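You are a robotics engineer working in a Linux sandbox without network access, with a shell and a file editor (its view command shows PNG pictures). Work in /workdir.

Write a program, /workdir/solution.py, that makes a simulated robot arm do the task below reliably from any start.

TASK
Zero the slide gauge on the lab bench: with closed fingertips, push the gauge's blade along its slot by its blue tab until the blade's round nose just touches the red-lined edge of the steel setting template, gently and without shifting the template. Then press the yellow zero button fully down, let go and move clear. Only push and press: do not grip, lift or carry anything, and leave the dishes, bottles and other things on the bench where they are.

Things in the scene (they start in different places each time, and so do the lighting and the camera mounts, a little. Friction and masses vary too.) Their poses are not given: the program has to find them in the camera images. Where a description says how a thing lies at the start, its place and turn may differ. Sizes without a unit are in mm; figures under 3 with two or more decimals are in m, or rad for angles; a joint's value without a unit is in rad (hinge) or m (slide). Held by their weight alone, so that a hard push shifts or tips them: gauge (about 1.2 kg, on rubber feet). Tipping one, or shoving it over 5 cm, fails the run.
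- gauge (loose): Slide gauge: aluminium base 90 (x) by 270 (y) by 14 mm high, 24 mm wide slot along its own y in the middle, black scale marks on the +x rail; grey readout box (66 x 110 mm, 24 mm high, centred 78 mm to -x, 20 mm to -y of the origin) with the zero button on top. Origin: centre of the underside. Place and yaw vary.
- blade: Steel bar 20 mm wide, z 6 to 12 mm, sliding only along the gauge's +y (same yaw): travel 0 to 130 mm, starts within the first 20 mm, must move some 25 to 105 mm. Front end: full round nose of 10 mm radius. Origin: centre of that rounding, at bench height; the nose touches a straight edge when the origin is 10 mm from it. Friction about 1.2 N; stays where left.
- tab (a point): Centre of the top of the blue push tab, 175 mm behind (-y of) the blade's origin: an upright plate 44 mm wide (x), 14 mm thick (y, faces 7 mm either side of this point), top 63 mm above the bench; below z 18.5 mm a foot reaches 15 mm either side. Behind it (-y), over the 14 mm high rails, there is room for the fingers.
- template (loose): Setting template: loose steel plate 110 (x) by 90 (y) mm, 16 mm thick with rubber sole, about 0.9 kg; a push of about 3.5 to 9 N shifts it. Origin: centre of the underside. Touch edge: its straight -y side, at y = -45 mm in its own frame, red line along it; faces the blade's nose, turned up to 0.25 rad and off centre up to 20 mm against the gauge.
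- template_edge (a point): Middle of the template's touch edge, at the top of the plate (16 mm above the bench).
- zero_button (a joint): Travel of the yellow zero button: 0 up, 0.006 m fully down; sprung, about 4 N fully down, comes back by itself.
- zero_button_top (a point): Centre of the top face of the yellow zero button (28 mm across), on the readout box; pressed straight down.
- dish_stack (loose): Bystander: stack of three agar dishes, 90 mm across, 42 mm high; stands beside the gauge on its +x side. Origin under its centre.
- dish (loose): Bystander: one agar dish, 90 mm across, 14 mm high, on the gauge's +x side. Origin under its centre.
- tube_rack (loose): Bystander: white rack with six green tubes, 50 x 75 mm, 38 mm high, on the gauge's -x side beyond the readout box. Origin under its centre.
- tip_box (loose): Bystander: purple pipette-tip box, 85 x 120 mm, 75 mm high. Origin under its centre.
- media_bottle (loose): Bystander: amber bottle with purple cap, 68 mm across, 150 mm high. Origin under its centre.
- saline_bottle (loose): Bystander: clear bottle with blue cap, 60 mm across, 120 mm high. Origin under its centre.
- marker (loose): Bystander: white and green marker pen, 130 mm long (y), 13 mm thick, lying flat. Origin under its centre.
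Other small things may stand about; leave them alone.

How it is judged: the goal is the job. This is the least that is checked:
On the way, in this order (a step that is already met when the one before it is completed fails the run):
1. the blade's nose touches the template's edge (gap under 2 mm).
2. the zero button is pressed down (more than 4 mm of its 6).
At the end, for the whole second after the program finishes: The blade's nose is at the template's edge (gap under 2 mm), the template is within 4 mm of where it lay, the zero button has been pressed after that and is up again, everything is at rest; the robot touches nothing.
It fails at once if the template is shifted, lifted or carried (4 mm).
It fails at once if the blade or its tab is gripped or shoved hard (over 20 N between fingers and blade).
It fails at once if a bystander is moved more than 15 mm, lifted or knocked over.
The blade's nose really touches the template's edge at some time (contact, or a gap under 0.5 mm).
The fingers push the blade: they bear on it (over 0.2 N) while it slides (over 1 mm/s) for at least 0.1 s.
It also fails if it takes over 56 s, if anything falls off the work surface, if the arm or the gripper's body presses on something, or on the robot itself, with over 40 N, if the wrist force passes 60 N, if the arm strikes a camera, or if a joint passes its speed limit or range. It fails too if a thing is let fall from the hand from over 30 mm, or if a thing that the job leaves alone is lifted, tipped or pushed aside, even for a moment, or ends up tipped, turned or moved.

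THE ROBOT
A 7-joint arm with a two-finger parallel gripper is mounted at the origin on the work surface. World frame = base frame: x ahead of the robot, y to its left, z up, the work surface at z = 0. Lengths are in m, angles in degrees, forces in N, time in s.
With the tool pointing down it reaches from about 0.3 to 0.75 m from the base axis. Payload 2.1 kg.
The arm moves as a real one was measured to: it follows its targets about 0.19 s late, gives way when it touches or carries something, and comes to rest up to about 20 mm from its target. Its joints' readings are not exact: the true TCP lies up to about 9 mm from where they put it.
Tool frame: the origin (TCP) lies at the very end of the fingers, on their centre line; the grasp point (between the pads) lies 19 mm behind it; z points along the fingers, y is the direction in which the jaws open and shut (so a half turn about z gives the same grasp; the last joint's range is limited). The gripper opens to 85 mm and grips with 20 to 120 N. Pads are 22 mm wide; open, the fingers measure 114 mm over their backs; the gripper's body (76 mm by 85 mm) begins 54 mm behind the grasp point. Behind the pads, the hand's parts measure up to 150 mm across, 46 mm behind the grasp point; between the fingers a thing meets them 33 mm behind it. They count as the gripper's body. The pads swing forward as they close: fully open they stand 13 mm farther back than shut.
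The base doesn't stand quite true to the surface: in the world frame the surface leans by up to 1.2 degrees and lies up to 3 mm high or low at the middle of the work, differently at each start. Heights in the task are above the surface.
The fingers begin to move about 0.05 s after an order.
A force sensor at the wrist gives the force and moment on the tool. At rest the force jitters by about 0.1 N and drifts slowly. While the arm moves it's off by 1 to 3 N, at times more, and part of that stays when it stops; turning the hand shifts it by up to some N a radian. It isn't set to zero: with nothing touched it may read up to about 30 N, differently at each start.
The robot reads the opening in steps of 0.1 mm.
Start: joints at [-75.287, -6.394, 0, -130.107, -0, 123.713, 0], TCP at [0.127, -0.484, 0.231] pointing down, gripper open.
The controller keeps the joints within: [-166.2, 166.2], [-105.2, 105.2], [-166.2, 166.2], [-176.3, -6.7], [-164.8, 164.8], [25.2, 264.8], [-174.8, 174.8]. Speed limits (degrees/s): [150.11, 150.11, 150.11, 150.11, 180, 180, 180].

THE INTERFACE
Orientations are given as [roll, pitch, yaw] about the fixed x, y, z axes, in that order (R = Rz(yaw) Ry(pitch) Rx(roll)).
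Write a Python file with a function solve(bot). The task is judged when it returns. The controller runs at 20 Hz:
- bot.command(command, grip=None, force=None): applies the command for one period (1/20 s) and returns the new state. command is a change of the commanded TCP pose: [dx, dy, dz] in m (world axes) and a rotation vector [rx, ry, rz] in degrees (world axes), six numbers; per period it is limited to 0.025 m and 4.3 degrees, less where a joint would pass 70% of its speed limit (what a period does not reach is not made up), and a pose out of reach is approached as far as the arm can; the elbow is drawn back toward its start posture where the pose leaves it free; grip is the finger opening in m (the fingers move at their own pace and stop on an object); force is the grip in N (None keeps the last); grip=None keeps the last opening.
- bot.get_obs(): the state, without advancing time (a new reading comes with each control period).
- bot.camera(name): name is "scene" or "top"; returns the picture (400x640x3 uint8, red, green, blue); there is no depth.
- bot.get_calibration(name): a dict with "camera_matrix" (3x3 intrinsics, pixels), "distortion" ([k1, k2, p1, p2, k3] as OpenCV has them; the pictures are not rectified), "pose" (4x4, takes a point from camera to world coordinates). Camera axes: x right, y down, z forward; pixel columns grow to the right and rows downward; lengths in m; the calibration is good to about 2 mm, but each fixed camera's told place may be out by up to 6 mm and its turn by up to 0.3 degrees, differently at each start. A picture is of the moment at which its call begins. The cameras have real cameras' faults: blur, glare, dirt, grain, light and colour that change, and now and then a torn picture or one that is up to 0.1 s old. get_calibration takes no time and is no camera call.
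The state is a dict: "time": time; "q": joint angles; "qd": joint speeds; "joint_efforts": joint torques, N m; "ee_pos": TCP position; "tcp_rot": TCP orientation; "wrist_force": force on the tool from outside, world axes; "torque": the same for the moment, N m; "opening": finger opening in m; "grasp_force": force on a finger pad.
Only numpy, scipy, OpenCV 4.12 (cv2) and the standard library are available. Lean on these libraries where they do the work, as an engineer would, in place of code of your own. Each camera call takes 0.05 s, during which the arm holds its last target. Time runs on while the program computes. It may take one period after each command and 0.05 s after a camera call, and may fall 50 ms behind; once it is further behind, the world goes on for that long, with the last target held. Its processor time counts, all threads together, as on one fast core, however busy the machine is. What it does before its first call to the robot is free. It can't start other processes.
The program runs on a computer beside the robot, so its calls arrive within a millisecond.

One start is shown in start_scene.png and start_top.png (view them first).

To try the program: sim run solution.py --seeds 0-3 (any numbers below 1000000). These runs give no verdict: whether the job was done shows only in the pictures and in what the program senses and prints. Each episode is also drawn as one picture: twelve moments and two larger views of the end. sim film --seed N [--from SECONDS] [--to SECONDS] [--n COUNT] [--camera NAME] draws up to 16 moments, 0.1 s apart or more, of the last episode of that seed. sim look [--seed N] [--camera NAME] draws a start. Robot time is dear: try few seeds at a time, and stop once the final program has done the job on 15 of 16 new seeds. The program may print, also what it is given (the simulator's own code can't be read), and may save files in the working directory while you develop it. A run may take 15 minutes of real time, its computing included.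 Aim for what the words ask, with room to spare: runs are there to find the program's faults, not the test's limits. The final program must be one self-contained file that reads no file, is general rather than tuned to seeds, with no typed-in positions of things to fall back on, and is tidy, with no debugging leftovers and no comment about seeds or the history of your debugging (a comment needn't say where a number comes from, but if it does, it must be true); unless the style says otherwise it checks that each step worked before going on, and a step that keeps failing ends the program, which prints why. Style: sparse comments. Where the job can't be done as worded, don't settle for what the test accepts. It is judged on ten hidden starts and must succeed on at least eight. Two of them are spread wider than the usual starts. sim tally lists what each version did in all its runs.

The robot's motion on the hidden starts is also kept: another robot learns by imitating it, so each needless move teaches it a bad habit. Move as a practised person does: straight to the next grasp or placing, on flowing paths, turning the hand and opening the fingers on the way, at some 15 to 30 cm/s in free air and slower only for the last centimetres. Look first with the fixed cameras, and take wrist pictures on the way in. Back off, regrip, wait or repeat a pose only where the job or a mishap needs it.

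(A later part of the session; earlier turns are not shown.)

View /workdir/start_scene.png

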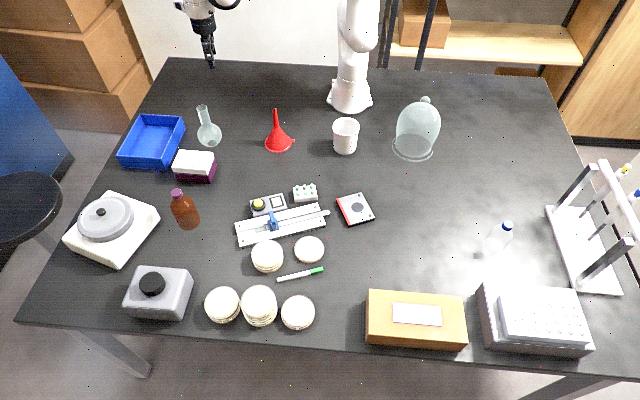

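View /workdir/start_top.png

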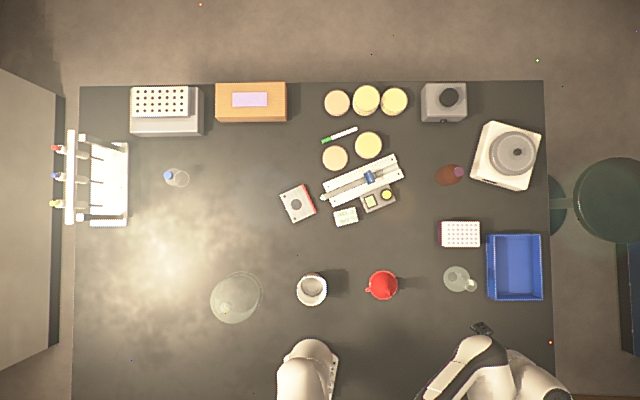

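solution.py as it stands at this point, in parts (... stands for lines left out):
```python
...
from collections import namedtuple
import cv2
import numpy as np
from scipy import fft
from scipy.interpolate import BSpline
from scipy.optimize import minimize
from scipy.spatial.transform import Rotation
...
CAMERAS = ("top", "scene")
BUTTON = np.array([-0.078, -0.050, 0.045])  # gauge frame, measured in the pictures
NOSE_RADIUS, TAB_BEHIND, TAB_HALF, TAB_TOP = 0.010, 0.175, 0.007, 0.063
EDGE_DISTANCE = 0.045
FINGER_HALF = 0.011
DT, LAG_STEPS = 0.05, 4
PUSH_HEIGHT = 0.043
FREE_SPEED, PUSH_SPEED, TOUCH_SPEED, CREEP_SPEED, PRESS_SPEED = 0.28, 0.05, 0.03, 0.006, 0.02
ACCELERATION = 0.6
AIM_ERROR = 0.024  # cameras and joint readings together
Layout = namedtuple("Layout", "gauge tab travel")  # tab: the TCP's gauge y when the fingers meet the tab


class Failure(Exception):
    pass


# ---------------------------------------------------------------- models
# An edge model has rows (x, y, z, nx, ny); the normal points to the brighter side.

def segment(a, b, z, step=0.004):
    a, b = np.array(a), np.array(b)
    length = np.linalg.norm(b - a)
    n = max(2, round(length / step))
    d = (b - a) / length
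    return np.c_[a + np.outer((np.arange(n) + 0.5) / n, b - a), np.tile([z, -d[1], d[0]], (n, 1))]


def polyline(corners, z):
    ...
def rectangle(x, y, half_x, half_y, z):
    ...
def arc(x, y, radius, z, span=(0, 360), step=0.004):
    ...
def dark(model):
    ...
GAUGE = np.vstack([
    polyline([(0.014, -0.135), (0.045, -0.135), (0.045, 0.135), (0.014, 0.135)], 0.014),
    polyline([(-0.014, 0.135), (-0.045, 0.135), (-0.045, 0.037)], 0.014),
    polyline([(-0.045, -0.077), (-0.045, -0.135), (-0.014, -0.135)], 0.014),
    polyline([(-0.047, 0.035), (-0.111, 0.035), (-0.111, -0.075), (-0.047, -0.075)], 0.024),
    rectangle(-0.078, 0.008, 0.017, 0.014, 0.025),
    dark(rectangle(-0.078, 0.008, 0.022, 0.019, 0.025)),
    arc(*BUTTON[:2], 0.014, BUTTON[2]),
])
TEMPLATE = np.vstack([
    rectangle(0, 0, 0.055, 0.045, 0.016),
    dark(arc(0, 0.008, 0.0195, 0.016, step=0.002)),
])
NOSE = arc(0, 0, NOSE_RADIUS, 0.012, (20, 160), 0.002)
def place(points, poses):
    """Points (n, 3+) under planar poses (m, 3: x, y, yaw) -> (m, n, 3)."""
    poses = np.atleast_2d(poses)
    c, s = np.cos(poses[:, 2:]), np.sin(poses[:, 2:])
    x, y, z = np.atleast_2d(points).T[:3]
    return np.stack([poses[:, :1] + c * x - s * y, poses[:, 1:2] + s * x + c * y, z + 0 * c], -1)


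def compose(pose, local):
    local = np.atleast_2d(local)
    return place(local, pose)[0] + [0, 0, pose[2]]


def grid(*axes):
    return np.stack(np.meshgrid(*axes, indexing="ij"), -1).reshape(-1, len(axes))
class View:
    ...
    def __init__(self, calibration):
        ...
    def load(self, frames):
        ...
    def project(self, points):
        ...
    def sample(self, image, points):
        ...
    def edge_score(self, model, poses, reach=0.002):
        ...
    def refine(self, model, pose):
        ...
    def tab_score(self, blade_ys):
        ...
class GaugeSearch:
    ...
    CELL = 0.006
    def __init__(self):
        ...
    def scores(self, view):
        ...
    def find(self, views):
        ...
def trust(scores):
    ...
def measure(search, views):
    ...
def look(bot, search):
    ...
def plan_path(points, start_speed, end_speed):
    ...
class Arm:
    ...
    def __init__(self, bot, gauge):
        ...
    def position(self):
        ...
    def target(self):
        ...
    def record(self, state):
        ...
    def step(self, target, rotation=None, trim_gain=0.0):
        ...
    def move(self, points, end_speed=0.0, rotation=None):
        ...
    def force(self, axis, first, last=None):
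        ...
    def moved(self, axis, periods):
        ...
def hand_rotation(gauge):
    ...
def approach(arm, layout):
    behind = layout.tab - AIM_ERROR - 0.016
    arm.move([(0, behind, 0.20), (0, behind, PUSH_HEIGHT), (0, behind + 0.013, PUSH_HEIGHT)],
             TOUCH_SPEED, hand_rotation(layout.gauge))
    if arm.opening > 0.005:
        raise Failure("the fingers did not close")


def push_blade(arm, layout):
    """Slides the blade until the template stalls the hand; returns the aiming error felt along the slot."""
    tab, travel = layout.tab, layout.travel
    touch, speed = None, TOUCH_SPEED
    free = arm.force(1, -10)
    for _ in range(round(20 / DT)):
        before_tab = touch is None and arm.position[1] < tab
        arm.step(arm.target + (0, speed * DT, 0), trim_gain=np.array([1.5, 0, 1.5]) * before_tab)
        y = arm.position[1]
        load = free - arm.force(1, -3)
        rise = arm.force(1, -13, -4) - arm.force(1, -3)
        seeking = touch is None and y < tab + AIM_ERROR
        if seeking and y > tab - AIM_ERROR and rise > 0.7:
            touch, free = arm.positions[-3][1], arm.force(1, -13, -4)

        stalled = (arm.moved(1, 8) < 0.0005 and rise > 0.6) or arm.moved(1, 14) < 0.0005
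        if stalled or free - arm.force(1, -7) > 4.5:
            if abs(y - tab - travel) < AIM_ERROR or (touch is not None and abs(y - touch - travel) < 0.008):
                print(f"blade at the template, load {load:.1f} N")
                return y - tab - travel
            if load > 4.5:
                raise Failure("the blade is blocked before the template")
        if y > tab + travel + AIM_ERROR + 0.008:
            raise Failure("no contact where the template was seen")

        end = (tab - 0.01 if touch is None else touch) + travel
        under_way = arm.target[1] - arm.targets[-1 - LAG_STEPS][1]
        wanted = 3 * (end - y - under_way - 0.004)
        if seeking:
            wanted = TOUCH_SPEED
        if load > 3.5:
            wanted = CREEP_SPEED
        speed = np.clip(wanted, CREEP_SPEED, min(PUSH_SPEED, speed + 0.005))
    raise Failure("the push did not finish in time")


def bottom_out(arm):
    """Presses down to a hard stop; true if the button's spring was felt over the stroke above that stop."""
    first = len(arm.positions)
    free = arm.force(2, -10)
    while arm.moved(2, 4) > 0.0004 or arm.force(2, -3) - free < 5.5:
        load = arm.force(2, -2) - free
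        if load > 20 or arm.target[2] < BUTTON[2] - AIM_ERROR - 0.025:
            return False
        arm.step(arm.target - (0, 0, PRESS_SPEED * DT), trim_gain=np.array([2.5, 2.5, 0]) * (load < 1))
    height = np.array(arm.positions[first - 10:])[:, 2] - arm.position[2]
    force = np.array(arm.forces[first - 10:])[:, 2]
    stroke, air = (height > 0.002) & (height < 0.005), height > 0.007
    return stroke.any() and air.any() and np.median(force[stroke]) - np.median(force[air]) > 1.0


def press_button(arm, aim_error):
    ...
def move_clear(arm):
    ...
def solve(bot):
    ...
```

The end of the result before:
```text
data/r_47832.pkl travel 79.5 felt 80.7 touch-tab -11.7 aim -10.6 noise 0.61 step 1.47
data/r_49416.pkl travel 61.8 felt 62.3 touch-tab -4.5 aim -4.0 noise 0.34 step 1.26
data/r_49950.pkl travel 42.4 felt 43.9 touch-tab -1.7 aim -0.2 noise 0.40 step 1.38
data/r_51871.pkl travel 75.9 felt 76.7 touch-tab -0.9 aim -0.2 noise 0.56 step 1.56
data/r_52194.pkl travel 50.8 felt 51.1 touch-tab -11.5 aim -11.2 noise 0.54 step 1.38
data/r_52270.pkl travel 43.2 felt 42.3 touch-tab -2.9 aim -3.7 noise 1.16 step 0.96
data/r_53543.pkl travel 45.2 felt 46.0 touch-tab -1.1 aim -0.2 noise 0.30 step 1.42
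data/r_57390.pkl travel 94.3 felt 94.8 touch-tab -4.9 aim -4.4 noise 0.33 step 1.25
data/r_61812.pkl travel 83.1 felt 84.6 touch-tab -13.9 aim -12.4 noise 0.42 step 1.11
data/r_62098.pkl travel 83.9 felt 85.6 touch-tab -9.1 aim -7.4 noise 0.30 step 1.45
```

```bash
cd /workdir; python3 - <<'E'
s=open('solution.py').read()
a=s.index("def push_blade");b=s.index("def bottom_out")
s=s[:a]+'''def push_blade(arm, layout):
    """Slides the blade until the template stalls the hand; returns the aiming error felt along the slot."""
    tab, travel = layout.tab, layout.travel
    touch, touch_period, speed = None, 0, TOUCH_SPEED
    free = arm.force(1, -10)
    for period in range(round(20 / DT)):
        in_air = touch is None and arm.position[1] < tab
        arm.step(arm.target + (0, speed * DT, 0), trim_gain=np.array([1.5, 0, 1.5]) * in_air)
        y = arm.position[1]
        load = free - arm.force(1, -3)
        rise = arm.force(1, -13, -4) - arm.force(1, -3)

        # The blade's friction shows as a lasting step in the force, and marks where the tab really is.
        if touch is None and abs(y - tab) < AIM_ERROR and rise > 0.7:
            touch, touch_period, free = arm.positions[-3][1], period, arm.force(1, -13, -4)
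        elif period - touch_period < 8 and load < 0.4:
            touch = None

        stalled = (arm.moved(1, 8) < 0.0005 and rise > 0.6) or arm.moved(1, 14) < 0.0005
        overloaded = free - arm.force(1, -7) > 4.5
        slid = y - (tab if touch is None else touch)
        aim_error = y - tab - travel
        if (stalled or overloaded) and abs(aim_error) < AIM_ERROR and slid > travel / 2:
            print(f"blade at the template after {1000 * slid:.0f} mm, load {load:.1f} N")
            return aim_error
        if overloaded:
            raise Failure("the blade is blocked before the template")
        if aim_error > AIM_ERROR:
            raise Failure("no contact where the template was seen")

        under_way = arm.target[1] - arm.targets[-1 - LAG_STEPS][1]
        margin = 0.016 if touch is None else 0.003
        wanted = 3 * (travel - slid - under_way - margin)
        if touch is None and y < tab + AIM_ERROR / 2:
            wanted = TOUCH_SPEED
        if load > 3.5:
            wanted = CREEP_SPEED
        speed = np.clip(wanted, CREEP_SPEED, min(PUSH_SPEED, speed + 0.005))
    raise Failure("the push did not finish in time")


'''+s[b:]
s=s.replace("# ---------------------------------------------------------------- models\n# An edge","# ---------------------------------------------------------------- models\n# An edge")
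s=s.replace('''def compose(pose, local):
    local = np.atleast_2d(local)
    return''','''def compose(pose, local):
    return''')
s=s.replace("def segment(a, b, z, step=0.004):","def segment(a, b, z):").replace("round(length / step))","round(length / 0.004))")
open('solution.py','w').write(s)
E
cat solution.py; sim run solution.py --seeds 100-107
```

```text
"""Zero the slide gauge: push the blade to the template, then press the zero button."""
from collections import namedtuple

import cv2
import numpy as np
from scipy import fft
from scipy.interpolate import BSpline
from scipy.optimize import minimize
from scipy.spatial.transform import Rotation

cv2.setNumThreads(1)

CAMERAS = ("top", "scene")
BUTTON = np.array([-0.078, -0.050, 0.045])  # gauge frame, measured in the pictures
NOSE_RADIUS, TAB_BEHIND, TAB_HALF, TAB_TOP = 0.010, 0.175, 0.007, 0.063
EDGE_DISTANCE = 0.045
FINGER_HALF = 0.011

DT, LAG_STEPS = 0.05, 4
PUSH_HEIGHT = 0.043
FREE_SPEED, PUSH_SPEED, TOUCH_SPEED, CREEP_SPEED, PRESS_SPEED = 0.28, 0.05, 0.03, 0.006, 0.02
ACCELERATION = 0.6
AIM_ERROR = 0.024  # cameras and joint readings together

Layout = namedtuple("Layout", "gauge tab travel")  # tab: the TCP's gauge y when the fingers meet the tab


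class Failure(Exception):
    pass


# ---------------------------------------------------------------- models
# An edge model has rows (x, y, z, nx, ny); the normal points to the brighter side.

def segment(a, b, z):
    a, b = np.array(a), np.array(b)
    length = np.linalg.norm(b - a)
    n = max(2, round(length / 0.004))
    d = (b - a) / length
    return np.c_[a + np.outer((np.arange(n) + 0.5) / n, b - a), np.tile([z, -d[1], d[0]], (n, 1))]


def polyline(corners, z):
    return np.vstack([segment(a, b, z) for a, b in zip(corners, corners[1:])])


def rectangle(x, y, half_x, half_y, z):
    return polyline([(x + i * half_x, y + j * half_y) for i, j in ((-1, -1), (1, -1), (1, 1), (-1, 1), (-1, -1))], z)


def arc(x, y, radius, z, span=(0, 360), step=0.004):
    n = round(radius * np.radians(span[1] - span[0]) / step)
    a = np.radians(span[0] + (span[1] - span[0]) * (np.arange(n) + 0.5) / n)
    u = np.c_[np.cos(a), np.sin(a)]
    return np.c_[(x, y) + radius * u, np.full(n, z), -u]


def dark(model):
    return model * [1, 1, 1, -1, -1]


GAUGE = np.vstack([
    polyline([(0.014, -0.135), (0.045, -0.135), (0.045, 0.135), (0.014, 0.135)], 0.014),
    polyline([(-0.014, 0.135), (-0.045, 0.135), (-0.045, 0.037)], 0.014),
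    polyline([(-0.045, -0.077), (-0.045, -0.135), (-0.014, -0.135)], 0.014),
    polyline([(-0.047, 0.035), (-0.111, 0.035), (-0.111, -0.075), (-0.047, -0.075)], 0.024),
    rectangle(-0.078, 0.008, 0.017, 0.014, 0.025),
    dark(rectangle(-0.078, 0.008, 0.022, 0.019, 0.025)),
    arc(*BUTTON[:2], 0.014, BUTTON[2]),
])
TEMPLATE = np.vstack([
    rectangle(0, 0, 0.055, 0.045, 0.016),
    dark(arc(0, 0.008, 0.0195, 0.016, step=0.002)),
])
NOSE = arc(0, 0, NOSE_RADIUS, 0.012, (20, 160), 0.002)


def place(points, poses):
    """Points (n, 3+) under planar poses (m, 3: x, y, yaw) -> (m, n, 3)."""
    poses = np.atleast_2d(poses)
    c, s = np.cos(poses[:, 2:]), np.sin(poses[:, 2:])
    x, y, z = np.atleast_2d(points).T[:3]
    return np.stack([poses[:, :1] + c * x - s * y, poses[:, 1:2] + s * x + c * y, z + 0 * c], -1)


def compose(pose, local):
    return place(local, pose)[0] + [0, 0, pose[2]]


def grid(*axes):
    return np.stack(np.meshgrid(*axes, indexing="ij"), -1).reshape(-1, len(axes))


# ---------------------------------------------------------------- vision

class View:
    """One fixed camera, with the gauge's pose as that camera sees it."""

    def __init__(self, calibration):
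        self.K, self.distortion = calibration["camera_matrix"], calibration["distortion"]
        self.R, self.origin = calibration["pose"][:3, :3], calibration["pose"][:3, 3]
        self.colour = self.grey = self.gauge = None

    def load(self, frames):
        a, b, c = frames  # the median rejects a torn picture
        self.colour = np.maximum(np.minimum(a, b), np.minimum(np.maximum(a, b), c)).astype(np.float32)
        self.grey = cv2.GaussianBlur(cv2.cvtColor(self.colour, cv2.COLOR_RGB2GRAY), (0, 0), 0.6)

    def project(self, points):
        p = ((points - self.origin) @ self.R).astype(np.float32)
        x, y = p[..., 0] / p[..., 2], p[..., 1] / p[..., 2]
        k1, k2, p1, p2, k3 = map(float, self.distortion)
        r2 = x * x + y * y
        g = 1 + r2 * (k1 + r2 * (k2 + r2 * k3))
        u = x * g + 2 * p1 * x * y + p2 * (r2 + 2 * x * x)
        v = y * g + p1 * (r2 + 2 * y * y) + 2 * p2 * x * y
        return np.stack([self.K[0, 0] * u + self.K[0, 2], self.K[1, 1] * v + self.K[1, 2]], -1).astype(np.float32)

    def sample(self, image, points):
        return cv2.remap(image, self.project(points), None, cv2.INTER_CUBIC, borderMode=cv2.BORDER_REPLICATE)

    def edge_score(self, model, poses, reach=0.002):
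        side = np.c_[reach * model[:, 3:], np.zeros(len(model))]
        step = (self.sample(self.grey, place(model[:, :3] + side, poses))
                - self.sample(self.grey, place(model[:, :3] - side, poses)))
        return (np.sign(step) * (np.sqrt(np.abs(step) + 4) - 2)).mean(1)

    def refine(self, model, pose):
        scale = np.array([0.003, 0.003, 0.03])
        fit = minimize(lambda q: -self.edge_score(model, pose + q * scale)[0], np.zeros(3), method="Nelder-Mead",
                       options=dict(initial_simplex=np.vstack([np.zeros(3), np.eye(3)]), xatol=0.03, fatol=1))
        return pose + fit.x * scale, -fit.fun

    def tab_score(self, blade_ys):
        """Correlation of the picture's blueness with the tab's silhouette, for each blade position."""
        boxes = (grid([-0.022, 0.022], [-TAB_HALF, TAB_HALF], [0.0185, TAB_TOP]),
                 grid([-0.012, 0.012], [-0.015, 0.015], [0.012, 0.0185]))
        poses = compose(self.gauge, grid([0], blade_ys - TAB_BEHIND, [0]))
        corners = np.stack([self.project(place(box, poses)) for box in boxes], 1)
        x, y, w, h = cv2.boundingRect(corners.reshape(-1, 2))
        x, y, w, h = max(x - 2, 0), max(y - 2, 0), w + 4, h + 4
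        patch = self.colour[y:y + h, x:x + w]
        blue = patch[..., 2] - patch[..., 0]
        blue = np.maximum(blue - np.percentile(blue, 40), 0)
        scores = []
        for pair in corners:
            mask = np.zeros((4 * blue.shape[0], 4 * blue.shape[1]), np.float32)
            for c in pair:
                cv2.fillConvexPoly(mask, cv2.convexHull(np.int32(((c - (x, y)) * 4 + 1.5) * 16)), 1, shift=4)
            mask = cv2.GaussianBlur(cv2.resize(mask, blue.shape[::-1], interpolation=cv2.INTER_AREA), (0, 0), 0.7)
            scores.append(cv2.matchTemplate(blue, mask, cv2.TM_CCOEFF_NORMED)[0, 0])
        return np.array(scores)


class GaugeSearch:
    """Correlates edge directions in a bird's-eye view with the gauge's outline at every place and yaw."""

    CELL = 0.006

    def __init__(self):
        self.xs = 0.15 + self.CELL * np.arange(135)
        self.ys = -0.6 + self.CELL * np.arange(200)
        self.shape = len(self.xs), len(self.ys)
        self.yaws = np.radians(np.arange(-180, 180, 5))
        self.spectra = []
        for yaw in self.yaws:
            kernel = np.zeros(self.shape, np.complex64)
            cells = np.round(place(GAUGE, [0, 0, yaw])[0] / self.CELL).astype(int)
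            np.add.at(kernel, (cells[:, 0], cells[:, 1]), (GAUGE[:, 3] + 1j * GAUGE[:, 4]) * np.exp(1j * yaw))
            self.spectra.append(np.conj(fft.fft2(kernel / len(GAUGE))))

    def scores(self, view):
        plan = view.sample(view.grey, grid(self.xs, self.ys, [0.016]).reshape(*self.shape, 3))
        gx, gy = np.gradient(cv2.GaussianBlur(plan, (0, 0), 0.7))
        spectrum = fft.fft2(((gx + 1j * gy) / (np.hypot(gx, gy) + 4)).astype(np.complex64))
        return np.array([fft.ifft2(spectrum * s).real for s in self.spectra])

    def find(self, views):
        scores = [self.scores(v) for v in views]
        # The cameras' calibrations disagree by a few cells.
        both = sum(np.array([cv2.dilate(layer, np.ones((5, 5), np.uint8)) for layer in s]) for s in scores)
        k, i, j = np.unravel_index(both.argmax(), both.shape)
        i0, j0 = max(i - 2, 0), max(j - 2, 0)
        poses = []
        for s in scores:
            near = s[k, i0:i + 3, j0:j + 3]
            di, dj = np.unravel_index(near.argmax(), near.shape)
            poses.append(np.array([self.xs[i0 + di], self.ys[j0 + dj], self.yaws[k]]))
        return poses


def trust(scores):
    """Weights that fade out a camera dazzled by glare."""
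    return np.clip(np.array(scores) / 6, 0.01, 1) ** 3


def measure(search, views):
    rough = search.find(views)
    # Under glare the base looks much the same end for end, so both ways are fitted.
    ways = [[view.refine(GAUGE, pose + (0, 0, flip)) for view, pose in zip(views, rough)] for flip in (0, np.pi)]
    poses, scores = zip(*max(ways, key=lambda way: sum(score for _, score in way)))
    if max(scores) < 3:
        raise Failure("cannot see the gauge")
    for view, pose in zip(views, poses):
        view.gauge = pose
    # The oblique scene camera is the poorer judge of world x.
    gauge = np.average(poses, 0, trust(scores)[:, None] * [[2, 1, 1], [1, 1, 1]])

    # Blade and template are measured against the gauge within each picture, so calibration errors cancel.
    ys = np.arange(0.128, 0.163, 0.001)
    fits = [v.edge_score(NOSE, compose(v.gauge, grid([0], ys, [0]))) + 20 * v.tab_score(ys) for v in views]
    blade = ys[(trust(scores) @ fits).argmax()]

    candidates = grid(np.arange(-0.036, 0.037, 0.006), np.arange(0.195, 0.345, 0.005), np.arange(-0.35, 0.36, 0.1))
    best = candidates[sum(v.edge_score(TEMPLATE[::4], compose(v.gauge, candidates), 0.004) for v in views).argmax()]
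    stops, template_scores = [], []
    for view in views:
        pose, score = view.refine(TEMPLATE, compose(view.gauge, best)[0])
        x, y, turn = place(pose - view.gauge, [0, 0, -view.gauge[2]])[0, 0]
        stops.append(y - x * np.tan(turn) - (EDGE_DISTANCE + NOSE_RADIUS) / np.cos(turn))
        template_scores.append(score)
    travel = np.average(stops, weights=trust(np.minimum(scores, template_scores))) - blade
    if max(template_scores) < 3 or not 0.01 < travel < 0.135:
        raise Failure("cannot see the template ahead of the blade")
    return Layout(gauge, blade - TAB_BEHIND - TAB_HALF - FINGER_HALF, travel)


def look(bot, search):
    views = [View(bot.get_calibration(name)) for name in CAMERAS]
    for tries_left in (2, 1, 0):
        frames = [[bot.camera(name) for name in CAMERAS] for _ in range(3)]
        for view, pictures in zip(views, zip(*frames)):
            view.load(pictures)
        try:
            return measure(search, views)
        except Failure:
            if not tries_left:
                raise


# ---------------------------------------------------------------- motion

def plan_path(points, start_speed, end_speed):
    """One position per period along a smooth curve that rounds the corners between the points."""
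    knots = np.r_[0, 0, np.linspace(0, 1, len(points) - 1), 1, 1]
    curve = BSpline(knots, np.array(points, float), 2)(np.linspace(0, 1, 300))
    steps = np.diff(curve, axis=0)
    ds = np.linalg.norm(steps, axis=1) + 1e-9
    s = np.r_[0, np.cumsum(ds)]
    curvature = np.linalg.norm(np.diff(steps / ds[:, None], axis=0), axis=1) / ds[1:] + 1e-9
    limit = np.r_[start_speed, np.minimum(FREE_SPEED, np.sqrt(ACCELERATION / curvature)), end_speed]
    ramps = limit[:, None] ** 2 + 2 * ACCELERATION * np.abs(s[:, None] - s)
    speed = np.sqrt(ramps.min(0))
    t = np.r_[0, np.cumsum(2 * ds / (speed[1:] + speed[:-1]))]
    times = np.linspace(0, t[-1], int(np.ceil(t[-1] / DT)) + 1)[1:]
    return np.stack([np.interp(times, t, axis) for axis in curve.T], 1)


class Arm:
    """Drives the closed hand in the gauge's frame and records its positions and forces in that frame."""

    def __init__(self, bot, gauge):
        self.bot = bot
        self.origin = np.r_[gauge[:2], 0]
        self.axes = Rotation.from_euler("z", gauge[2]).as_matrix()
        state = bot.get_obs()
        self.rotation = Rotation.from_euler("xyz", state["tcp_rot"], degrees=True)
        self.positions, self.forces, self.opening = [], [], None
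        self.record(state)
        self.commanded = self.position
        self.targets = [self.position] * (LAG_STEPS + 1)
        self.trim = np.zeros(3)

    @property
    def position(self):
        return self.positions[-1]

    @property
    def target(self):
        return self.targets[-1]

    def record(self, state):
        self.opening = state["opening"]
        self.positions.append((state["ee_pos"] - self.origin) @ self.axes)
        self.forces.append(state["wrist_force"] @ self.axes)

    def step(self, target, rotation=None, trim_gain=0.0):
        """One period. The trim integrates away the arm's sag and friction; it stays fixed during contact."""
        rotation = self.rotation if rotation is None else rotation
        command = target + self.trim
        turn = (rotation * self.rotation.inv()).as_rotvec(degrees=True)
        self.record(self.bot.command(np.r_[self.axes @ (command - self.commanded), turn], grip=0.0, force=20))
        self.commanded, self.rotation = command, rotation
        self.targets.append(target)
        error = self.targets[-1 - LAG_STEPS] - self.position
        self.trim = np.clip(self.trim + DT * np.multiply(trim_gain, error), -0.02, 0.02)

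    def move(self, points, end_speed=0.0, rotation=None):
        """From rest through the points, with the turn finished before the last stretch."""
        path = plan_path([self.target, *points], 0.0, end_speed)
        start = self.rotation
        turn = np.zeros(3) if rotation is None else (rotation * start.inv()).as_rotvec()
        for i, target in enumerate(path):
            u = min(1.3 * (i + 1) / len(path), 1)
            arriving = i * DT > max(0.6, len(path) * DT - 0.8)
            self.step(target, Rotation.from_rotvec(turn * u * u * (3 - 2 * u)) * start, trim_gain=1.5 * arriving)

    def force(self, axis, first, last=None):
        return np.median([f[axis] for f in self.forces[first:last]])

    def moved(self, axis, periods):
        return abs(self.position[axis] - self.positions[-1 - periods][axis])


# ---------------------------------------------------------------- task

def hand_rotation(gauge):
    """Pointing down with the jaws across the slot, so that both pads' flat sides bear on the tab."""
    yaw = gauge[2] % np.pi - np.pi / 2
    if np.arctan2(gauge[1], gauge[0]) - (yaw - np.pi) < np.radians(150):  # the last joint's angle
        yaw -= np.pi
    return Rotation.from_euler("xyz", [np.pi, 0, yaw])


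def approach(arm, layout):
    behind = layout.tab - AIM_ERROR - 0.016
    arm.move([(0, behind, 0.20), (0, behind, PUSH_HEIGHT), (0, behind + 0.013, PUSH_HEIGHT)],
             TOUCH_SPEED, hand_rotation(layout.gauge))
    if arm.opening > 0.005:
        raise Failure("the fingers did not close")


def push_blade(arm, layout):
    """Slides the blade until the template stalls the hand; returns the aiming error felt along the slot."""
    tab, travel = layout.tab, layout.travel
    touch, touch_period, speed = None, 0, TOUCH_SPEED
    free = arm.force(1, -10)
    for period in range(round(20 / DT)):
        in_air = touch is None and arm.position[1] < tab
        arm.step(arm.target + (0, speed * DT, 0), trim_gain=np.array([1.5, 0, 1.5]) * in_air)
        y = arm.position[1]
        load = free - arm.force(1, -3)
        rise = arm.force(1, -13, -4) - arm.force(1, -3)

        # The blade's friction shows as a lasting step in the force, and marks where the tab really is.
        if touch is None and abs(y - tab) < AIM_ERROR and rise > 0.7:
            touch, touch_period, free = arm.positions[-3][1], period, arm.force(1, -13, -4)
        elif period - touch_period < 8 and load < 0.4:
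            touch = None

        stalled = (arm.moved(1, 8) < 0.0005 and rise > 0.6) or arm.moved(1, 14) < 0.0005
        overloaded = free - arm.force(1, -7) > 4.5
        slid = y - (tab if touch is None else touch)
        aim_error = y - tab - travel
        if (stalled or overloaded) and abs(aim_error) < AIM_ERROR and slid > travel / 2:
            print(f"blade at the template after {1000 * slid:.0f} mm, load {load:.1f} N")
            return aim_error
        if overloaded:
            raise Failure("the blade is blocked before the template")
        if aim_error > AIM_ERROR:
            raise Failure("no contact where the template was seen")

        under_way = arm.target[1] - arm.targets[-1 - LAG_STEPS][1]
        margin = 0.016 if touch is None else 0.003
        wanted = 3 * (travel - slid - under_way - margin)
        if touch is None and y < tab + AIM_ERROR / 2:
            wanted = TOUCH_SPEED
        if load > 3.5:
            wanted = CREEP_SPEED
        speed = np.clip(wanted, CREEP_SPEED, min(PUSH_SPEED, speed + 0.005))
    raise Failure("the push did not finish in time")


def bottom_out(arm):
    """Presses down to a hard stop; true if the button's spring was felt over the stroke above that stop."""
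    first = len(arm.positions)
    free = arm.force(2, -10)
    while arm.moved(2, 4) > 0.0004 or arm.force(2, -3) - free < 5.5:
        load = arm.force(2, -2) - free
        if load > 20 or arm.target[2] < BUTTON[2] - AIM_ERROR - 0.025:
            return False
        arm.step(arm.target - (0, 0, PRESS_SPEED * DT), trim_gain=np.array([2.5, 2.5, 0]) * (load < 1))
    height = np.array(arm.positions[first - 10:])[:, 2] - arm.position[2]
    force = np.array(arm.forces[first - 10:])[:, 2]
    stroke, air = (height > 0.002) & (height < 0.005), height > 0.007
    return stroke.any() and air.any() and np.median(force[stroke]) - np.median(force[air]) > 1.0


def press_button(arm, aim_error):
    clear = BUTTON[2] + 0.042
    y = arm.position[1]
    route = [(0, y, PUSH_HEIGHT), (0, y - 0.015, PUSH_HEIGHT), (0, y - 0.015, clear)]
    for across in (0, 0.012, -0.012):
        x, y = BUTTON[0] + across, BUTTON[1] + aim_error
        arm.move(route + [(x, y, clear), (x, y, BUTTON[2] + 0.016)], PRESS_SPEED)
        if bottom_out(arm):
            print("zero button pressed")
            return
        route = [(x, y, clear)]
    raise Failure("the zero button's stroke was not felt")


def move_clear(arm):
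    x, y, _ = arm.position
    arm.move([(x, y, 0.08), (x, y, 0.13)])
    for _ in range(round(1 / DT)):
        arm.step(arm.target)
        if max(arm.moved(axis, 3) for axis in range(3)) < 0.001:
            break


def solve(bot):
    search = GaugeSearch()
    arm = None
    try:
        layout = look(bot, search)
        print(f"blade to travel {1000 * layout.travel:.0f} mm")
        arm = Arm(bot, layout.gauge)
        approach(arm, layout)
        press_button(arm, push_blade(arm, layout))
    except Failure as reason:
        print(f"stopped: {reason}")
    if arm is not None:
        move_clear(arm)
seed 100: ran (13.99 s, 0.09 s of it while the program computed)
  peaks (forces smoothed over 0.04 s; joint_speed as a share of its limit): {'wrist_N': 10.9, 'joint_speed': 0.26}
  printed:
    blade to travel 67 mm
    blade at the template after 68 mm, load 2.3 N
    zero button pressed
seed 101: ran (14.23 s, 0.08 s of it while the program computed)
  peaks (forces smoothed over 0.04 s; joint_speed as a share of its limit): {'wrist_N': 9.24, 'joint_speed': 0.24}
  printed:
    blade to travel 79 mm
    blade at the template after 80 mm, load 2.0 N
    zero button pressed
seed 102: ran (13.99 s, 0.09 s of it while the program computed)
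  peaks (forces smoothed over 0.04 s; joint_speed as a share of its limit): {'wrist_N': 9.45, 'joint_speed': 0.26}
  printed:
    blade to travel 79 mm
    blade at the template after 78 mm, load 1.9 N
    zero button pressed
seed 103: ran (13.76 s, 0.11 s of it while the program computed)
  peaks (forces smoothed over 0.04 s; joint_speed as a share of its limit): {'wrist_N': 9.5, 'joint_speed': 0.24}
  printed:
    blade to travel 45 mm
    blade at the template after 47 mm, load 2.6 N
    zero button pressed
seed 104: ran (14.24 s, 0.29 s of it while the program computed)
  peaks (forces smoothed over 0.04 s; joint_speed as a share of its limit): {'wrist_N': 10.45, 'joint_speed': 0.26}
  printed:
    blade to travel 76 mm
    blade at the template after 77 mm, load 2.2 N
    zero button pressed
seed 105: ran (14.26 s, 0.21 s of it while the program computed)
  peaks (forces smoothed over 0.04 s; joint_speed as a share of its limit): {'wrist_N': 11.16, 'joint_speed': 0.23}
  printed:
    blade to travel 86 mm
    blade at the template after 86 mm, load 2.0 N
    zero button pressed
seed 106: ran (13.22 s, 0.07 s of it while the program computed)
  peaks (forces smoothed over 0.04 s; joint_speed as a share of its limit): {'wrist_N': 9.5, 'joint_speed': 0.27}
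  printed:
    blade to travel 44 mm
    blade at the template after 42 mm, load 1.9 N
    zero button pressed
seed 107: ran (13.52 s, 0.07 s of it while the program computed)
  peaks (forces smoothed over 0.04 s; joint_speed as a share of its limit): {'wrist_N': 11.47, 'joint_speed': 0.23}
  printed:
    blade to travel 54 mm
    blade at the template after 56 mm, load 2.3 N
    zero button pressed
seed 100 drawn, picture: /workdir/pics/film_32_100.png
seed 101 drawn, picture: /workdir/pics/film_32_101.png
seed 102 drawn, picture: /workdir/pics/film_32_102.png
seed 103 drawn, picture: /workdir/pics/film_32_103.png
seed 104 drawn, picture: /workdir/pics/film_32_104.png
seed 105 drawn, picture: /workdir/pics/film_32_105.png
seed 106 drawn, picture: /workdir/pics/film_32_106.png
seed 107 drawn, picture: /workdir/pics/film_32_107.png
8 run
```

```bash
cd /workdir; sim run solution.py --seeds 108-115; python3 - <<'E'
import cv2,numpy as np,glob
for n,rg in enumerate((range(100,108),range(108,116))):
    T=[]
    for s in rg:
        im=cv2.imread(glob.glob(f'pics/film_*_{s}.png')[0])
        a=cv2.resize(im[675:,600:][130:360,130:470],None,fx=1.5,fy=1.5,interpolation=cv2.INTER_CUBIC)
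        b=cv2.resize(im[:225,:300][65:180,65:235],a.shape[1::-1],interpolation=cv2.INTER_CUBIC)
        cv2.putText(b,str(s),(5,20),0,.7,(0,255,255),2);T.append(np.hstack([b,a]))
    cv2.imwrite(f'm{n}.png',np.vstack([np.hstack(T[i:i+2]) for i in range(0,8,2)]))
E
```

View /workdir/m0.png

View /workdir/m1.png

```text
seed 108: ran (13.48 s, 0.08 s of it while the program computed)
  peaks (forces smoothed over 0.04 s; joint_speed as a share of its limit): {'wrist_N': 9.67, 'joint_speed': 0.29}
  printed:
    blade to travel 67 mm
    blade at the template after 66 mm, load 2.0 N
    zero button pressed
seed 109: ran (13.5 s, 0.1 s of it while the program computed)
  peaks (forces smoothed over 0.04 s; joint_speed as a share of its limit): {'wrist_N': 11.02, 'joint_speed': 0.23}
  printed:
    blade to travel 42 mm
    blade at the template after 44 mm, load 1.9 N
    zero button pressed
seed 110: ran (13.87 s, 0.12 s of it while the program computed)
  peaks (forces smoothed over 0.04 s; joint_speed as a share of its limit): {'wrist_N': 10.43, 'joint_speed': 0.23}
  printed:
    blade to travel 47 mm
    blade at the template after 49 mm, load 2.3 N
    zero button pressed
seed 111: ran (13.87 s, 0.12 s of it while the program computed)
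  peaks (forces smoothed over 0.04 s; joint_speed as a share of its limit): {'wrist_N': 9.96, 'joint_speed': 0.26}
  printed:
    blade to travel 70 mm
    blade at the template after 70 mm, load 2.2 N
    zero button pressed
seed 112: ran (14.42 s, 0.07 s of it while the program computed)
  peaks (forces smoothed over 0.04 s; joint_speed as a share of its limit): {'wrist_N': 11.22, 'joint_speed': 0.33}
  printed:
    blade to travel 87 mm
    blade at the template after 89 mm, load 2.5 N
    zero button pressed
seed 113: ran (12.9 s)
  peaks (forces smoothed over 0.04 s; joint_speed as a share of its limit): {'wrist_N': 11.07, 'joint_speed': 0.28}
  printed:
    blade to travel 67 mm
    blade at the template after 67 mm, load 2.2 N
    zero button pressed
seed 114: ran (13.41 s, 0.11 s of it while the program computed)
  peaks (forces smoothed over 0.04 s; joint_speed as a share of its limit): {'wrist_N': 9.8, 'joint_speed': 0.23}
  printed:
    blade to travel 54 mm
    blade at the template after 56 mm, load 2.4 N
    zero button pressed
seed 115: ran (14.11 s, 0.11 s of it while the program computed)
  peaks (forces smoothed over 0.04 s; joint_speed as a share of its limit): {'wrist_N': 10.5, 'joint_speed': 0.24}
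  printed:
    blade to travel 76 mm
    blade at the template after 77 mm, load 1.9 N
    zero button pressed
seed 108 drawn, picture: /workdir/pics/film_40_108.png
seed 109 drawn, picture: /workdir/pics/film_40_109.png
seed 110 drawn, picture: /workdir/pics/film_40_110.png
seed 111 drawn, picture: /workdir/pics/film_40_111.png
seed 112 drawn, picture: /workdir/pics/film_40_112.png
seed 113 drawn, picture: /workdir/pics/film_40_113.png
seed 114 drawn, picture: /workdir/pics/film_40_114.png
seed 115 drawn, picture: /workdir/pics/film_40_115.png
8 run
```

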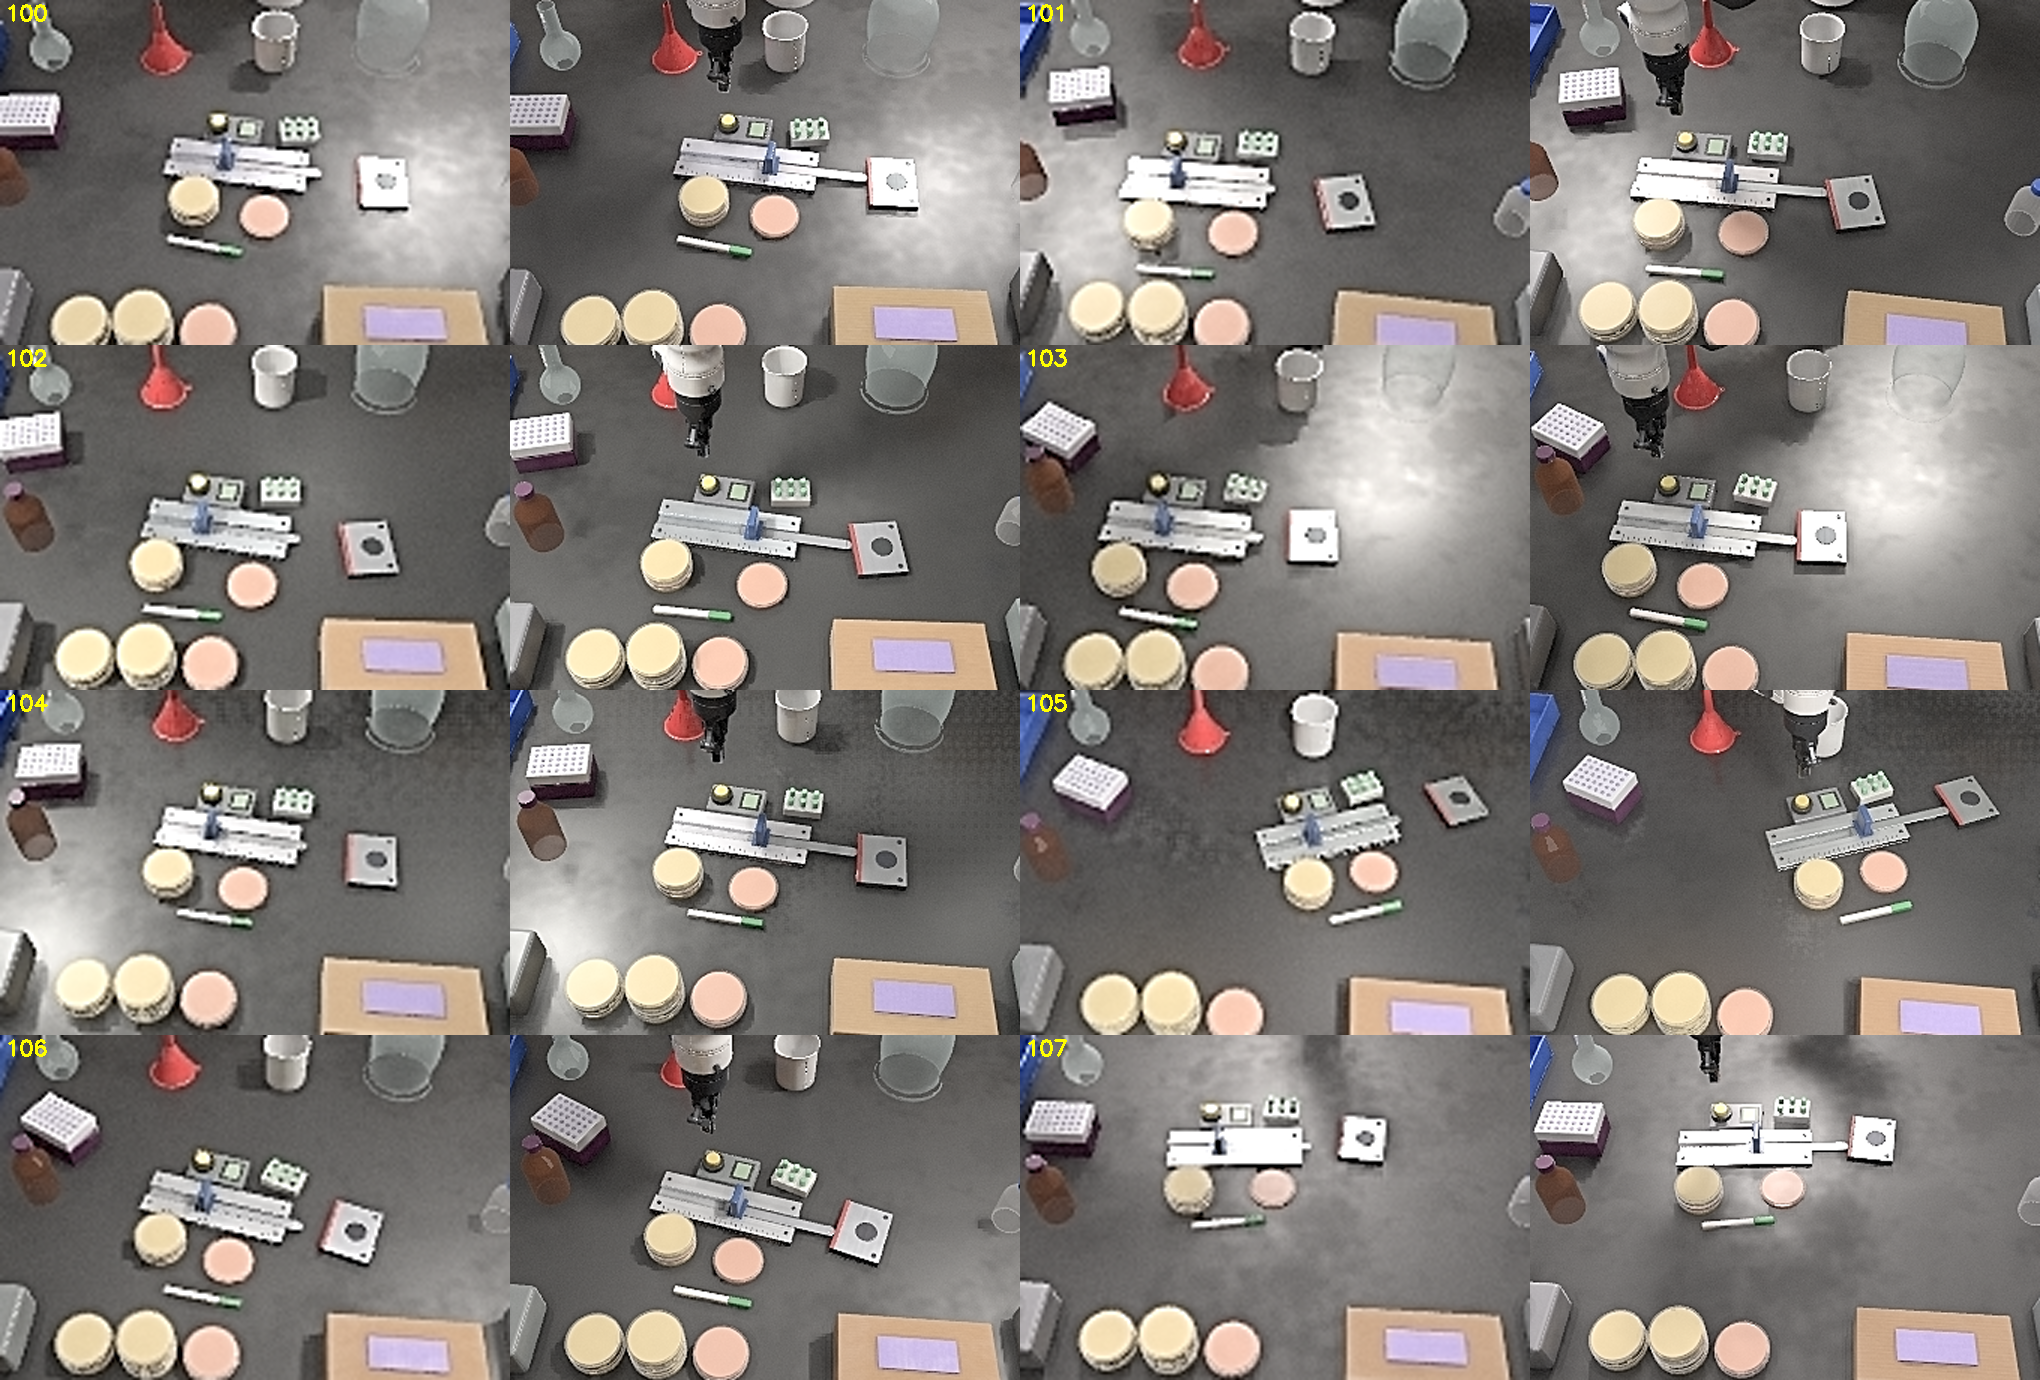

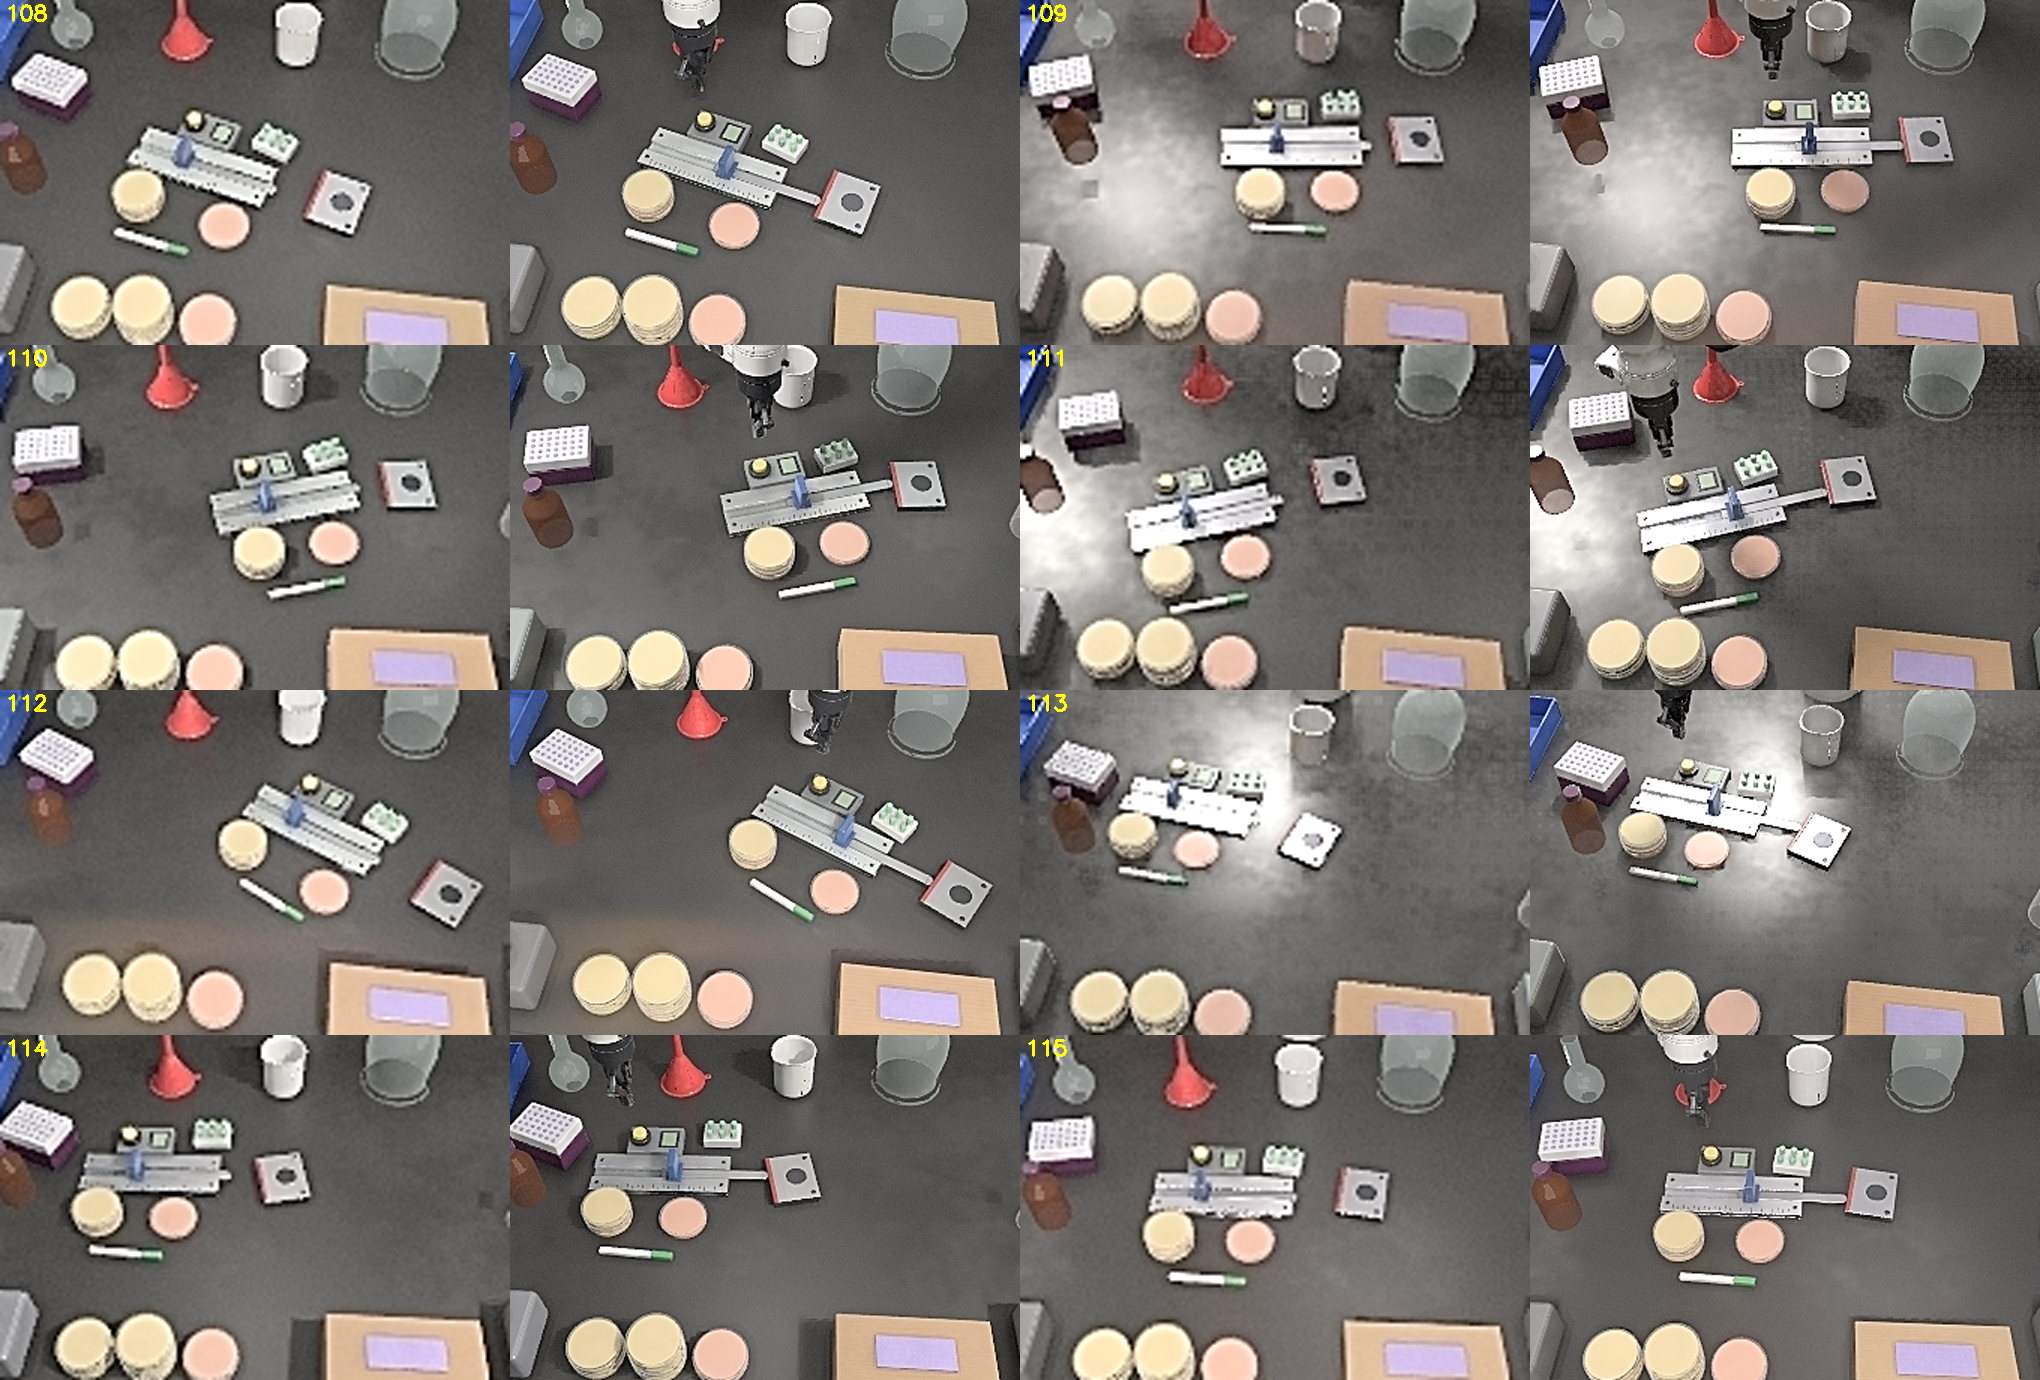

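```bash
cd /workdir; python3 - <<'E'
from solution import *
import pickle,glob
np.set_printoptions(precision=1,suppress=True)
GS=GaugeSearch()
for f in sorted(glob.glob('data/r_*')):
    d=pickle.load(open(f,'rb'));vs=[View(d['cal'][c]) for c in CAMERAS]
    for w,c in zip(vs,CAMERAS): w.load(d['pics'][c][:3])
    l=measure(GS,vs);w=vs[1];ys=np.arange(.125,.27,.0005);w.load(d['pics']['scene'][-3:])
    p,_=w.refine(GAUGE,w.gauge);b=ys[w.tab_score(ys).argmax()]
    print(f,'gauge shift mm',(p-w.gauge)[:2]*1e3,'gap from tab mm %.1f'%((l.tab+.193+l.travel-b)*1e3))
E
sim tally; mkdir -p dev; mv *.pkl out.txt [a-r]*.py snaps.py t?.py vis.py z.png [mop]?.png dev/ 2>/dev/null; ls
```

```text
data/r_47832.pkl gauge shift mm [0. 0.] gap from tab mm 0.0
data/r_49416.pkl gauge shift mm [-0.  -0.1] gap from tab mm 1.3
data/r_49950.pkl gauge shift mm [0.1 0.2] gap from tab mm -2.6
data/r_51871.pkl gauge shift mm [0.3 0. ] gap from tab mm -2.1
data/r_52194.pkl gauge shift mm [0.1 0. ] gap from tab mm 0.3
data/r_52270.pkl gauge shift mm [ 0.1 -0. ] gap from tab mm 1.7
data/r_53543.pkl gauge shift mm [0.1 0.1] gap from tab mm -0.8
data/r_57390.pkl gauge shift mm [0. 0.] gap from tab mm 0.3
data/r_61812.pkl gauge shift mm [-0.1  0. ] gap from tab mm 1.6
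data/r_62098.pkl gauge shift mm [ 0.1 -0. ] gap from tab mm -1.6
version 1, grab.py: 12 runs, on seeds 0-11; peak wrist force 0 N, highest fall 0 mm, largest shift of a thing to be left alone 0 mm
version 2, run1.py: 2 runs, on seeds 0,2; peak wrist force 14 N, highest fall 0 mm, largest shift of a thing to be left alone 0 mm
version 3, run2.py: 4 runs, on seeds 1,4,6,11; peak wrist force 12 N, highest fall 0 mm, largest shift of a thing to be left alone 0 mm
version 4, run2.py: 6 runs, on seeds 20-25; peak wrist force 12 N, highest fall 0 mm, largest shift of a thing to be left alone 0 mm
version 5, solution.py as it stands: 16 runs, on seeds 100-115; peak wrist force 12 N, highest fall 0 mm, largest shift of a thing to be left alone 0 mm
data
dev
pics
solution.py
start_scene.png
start_top.png
```

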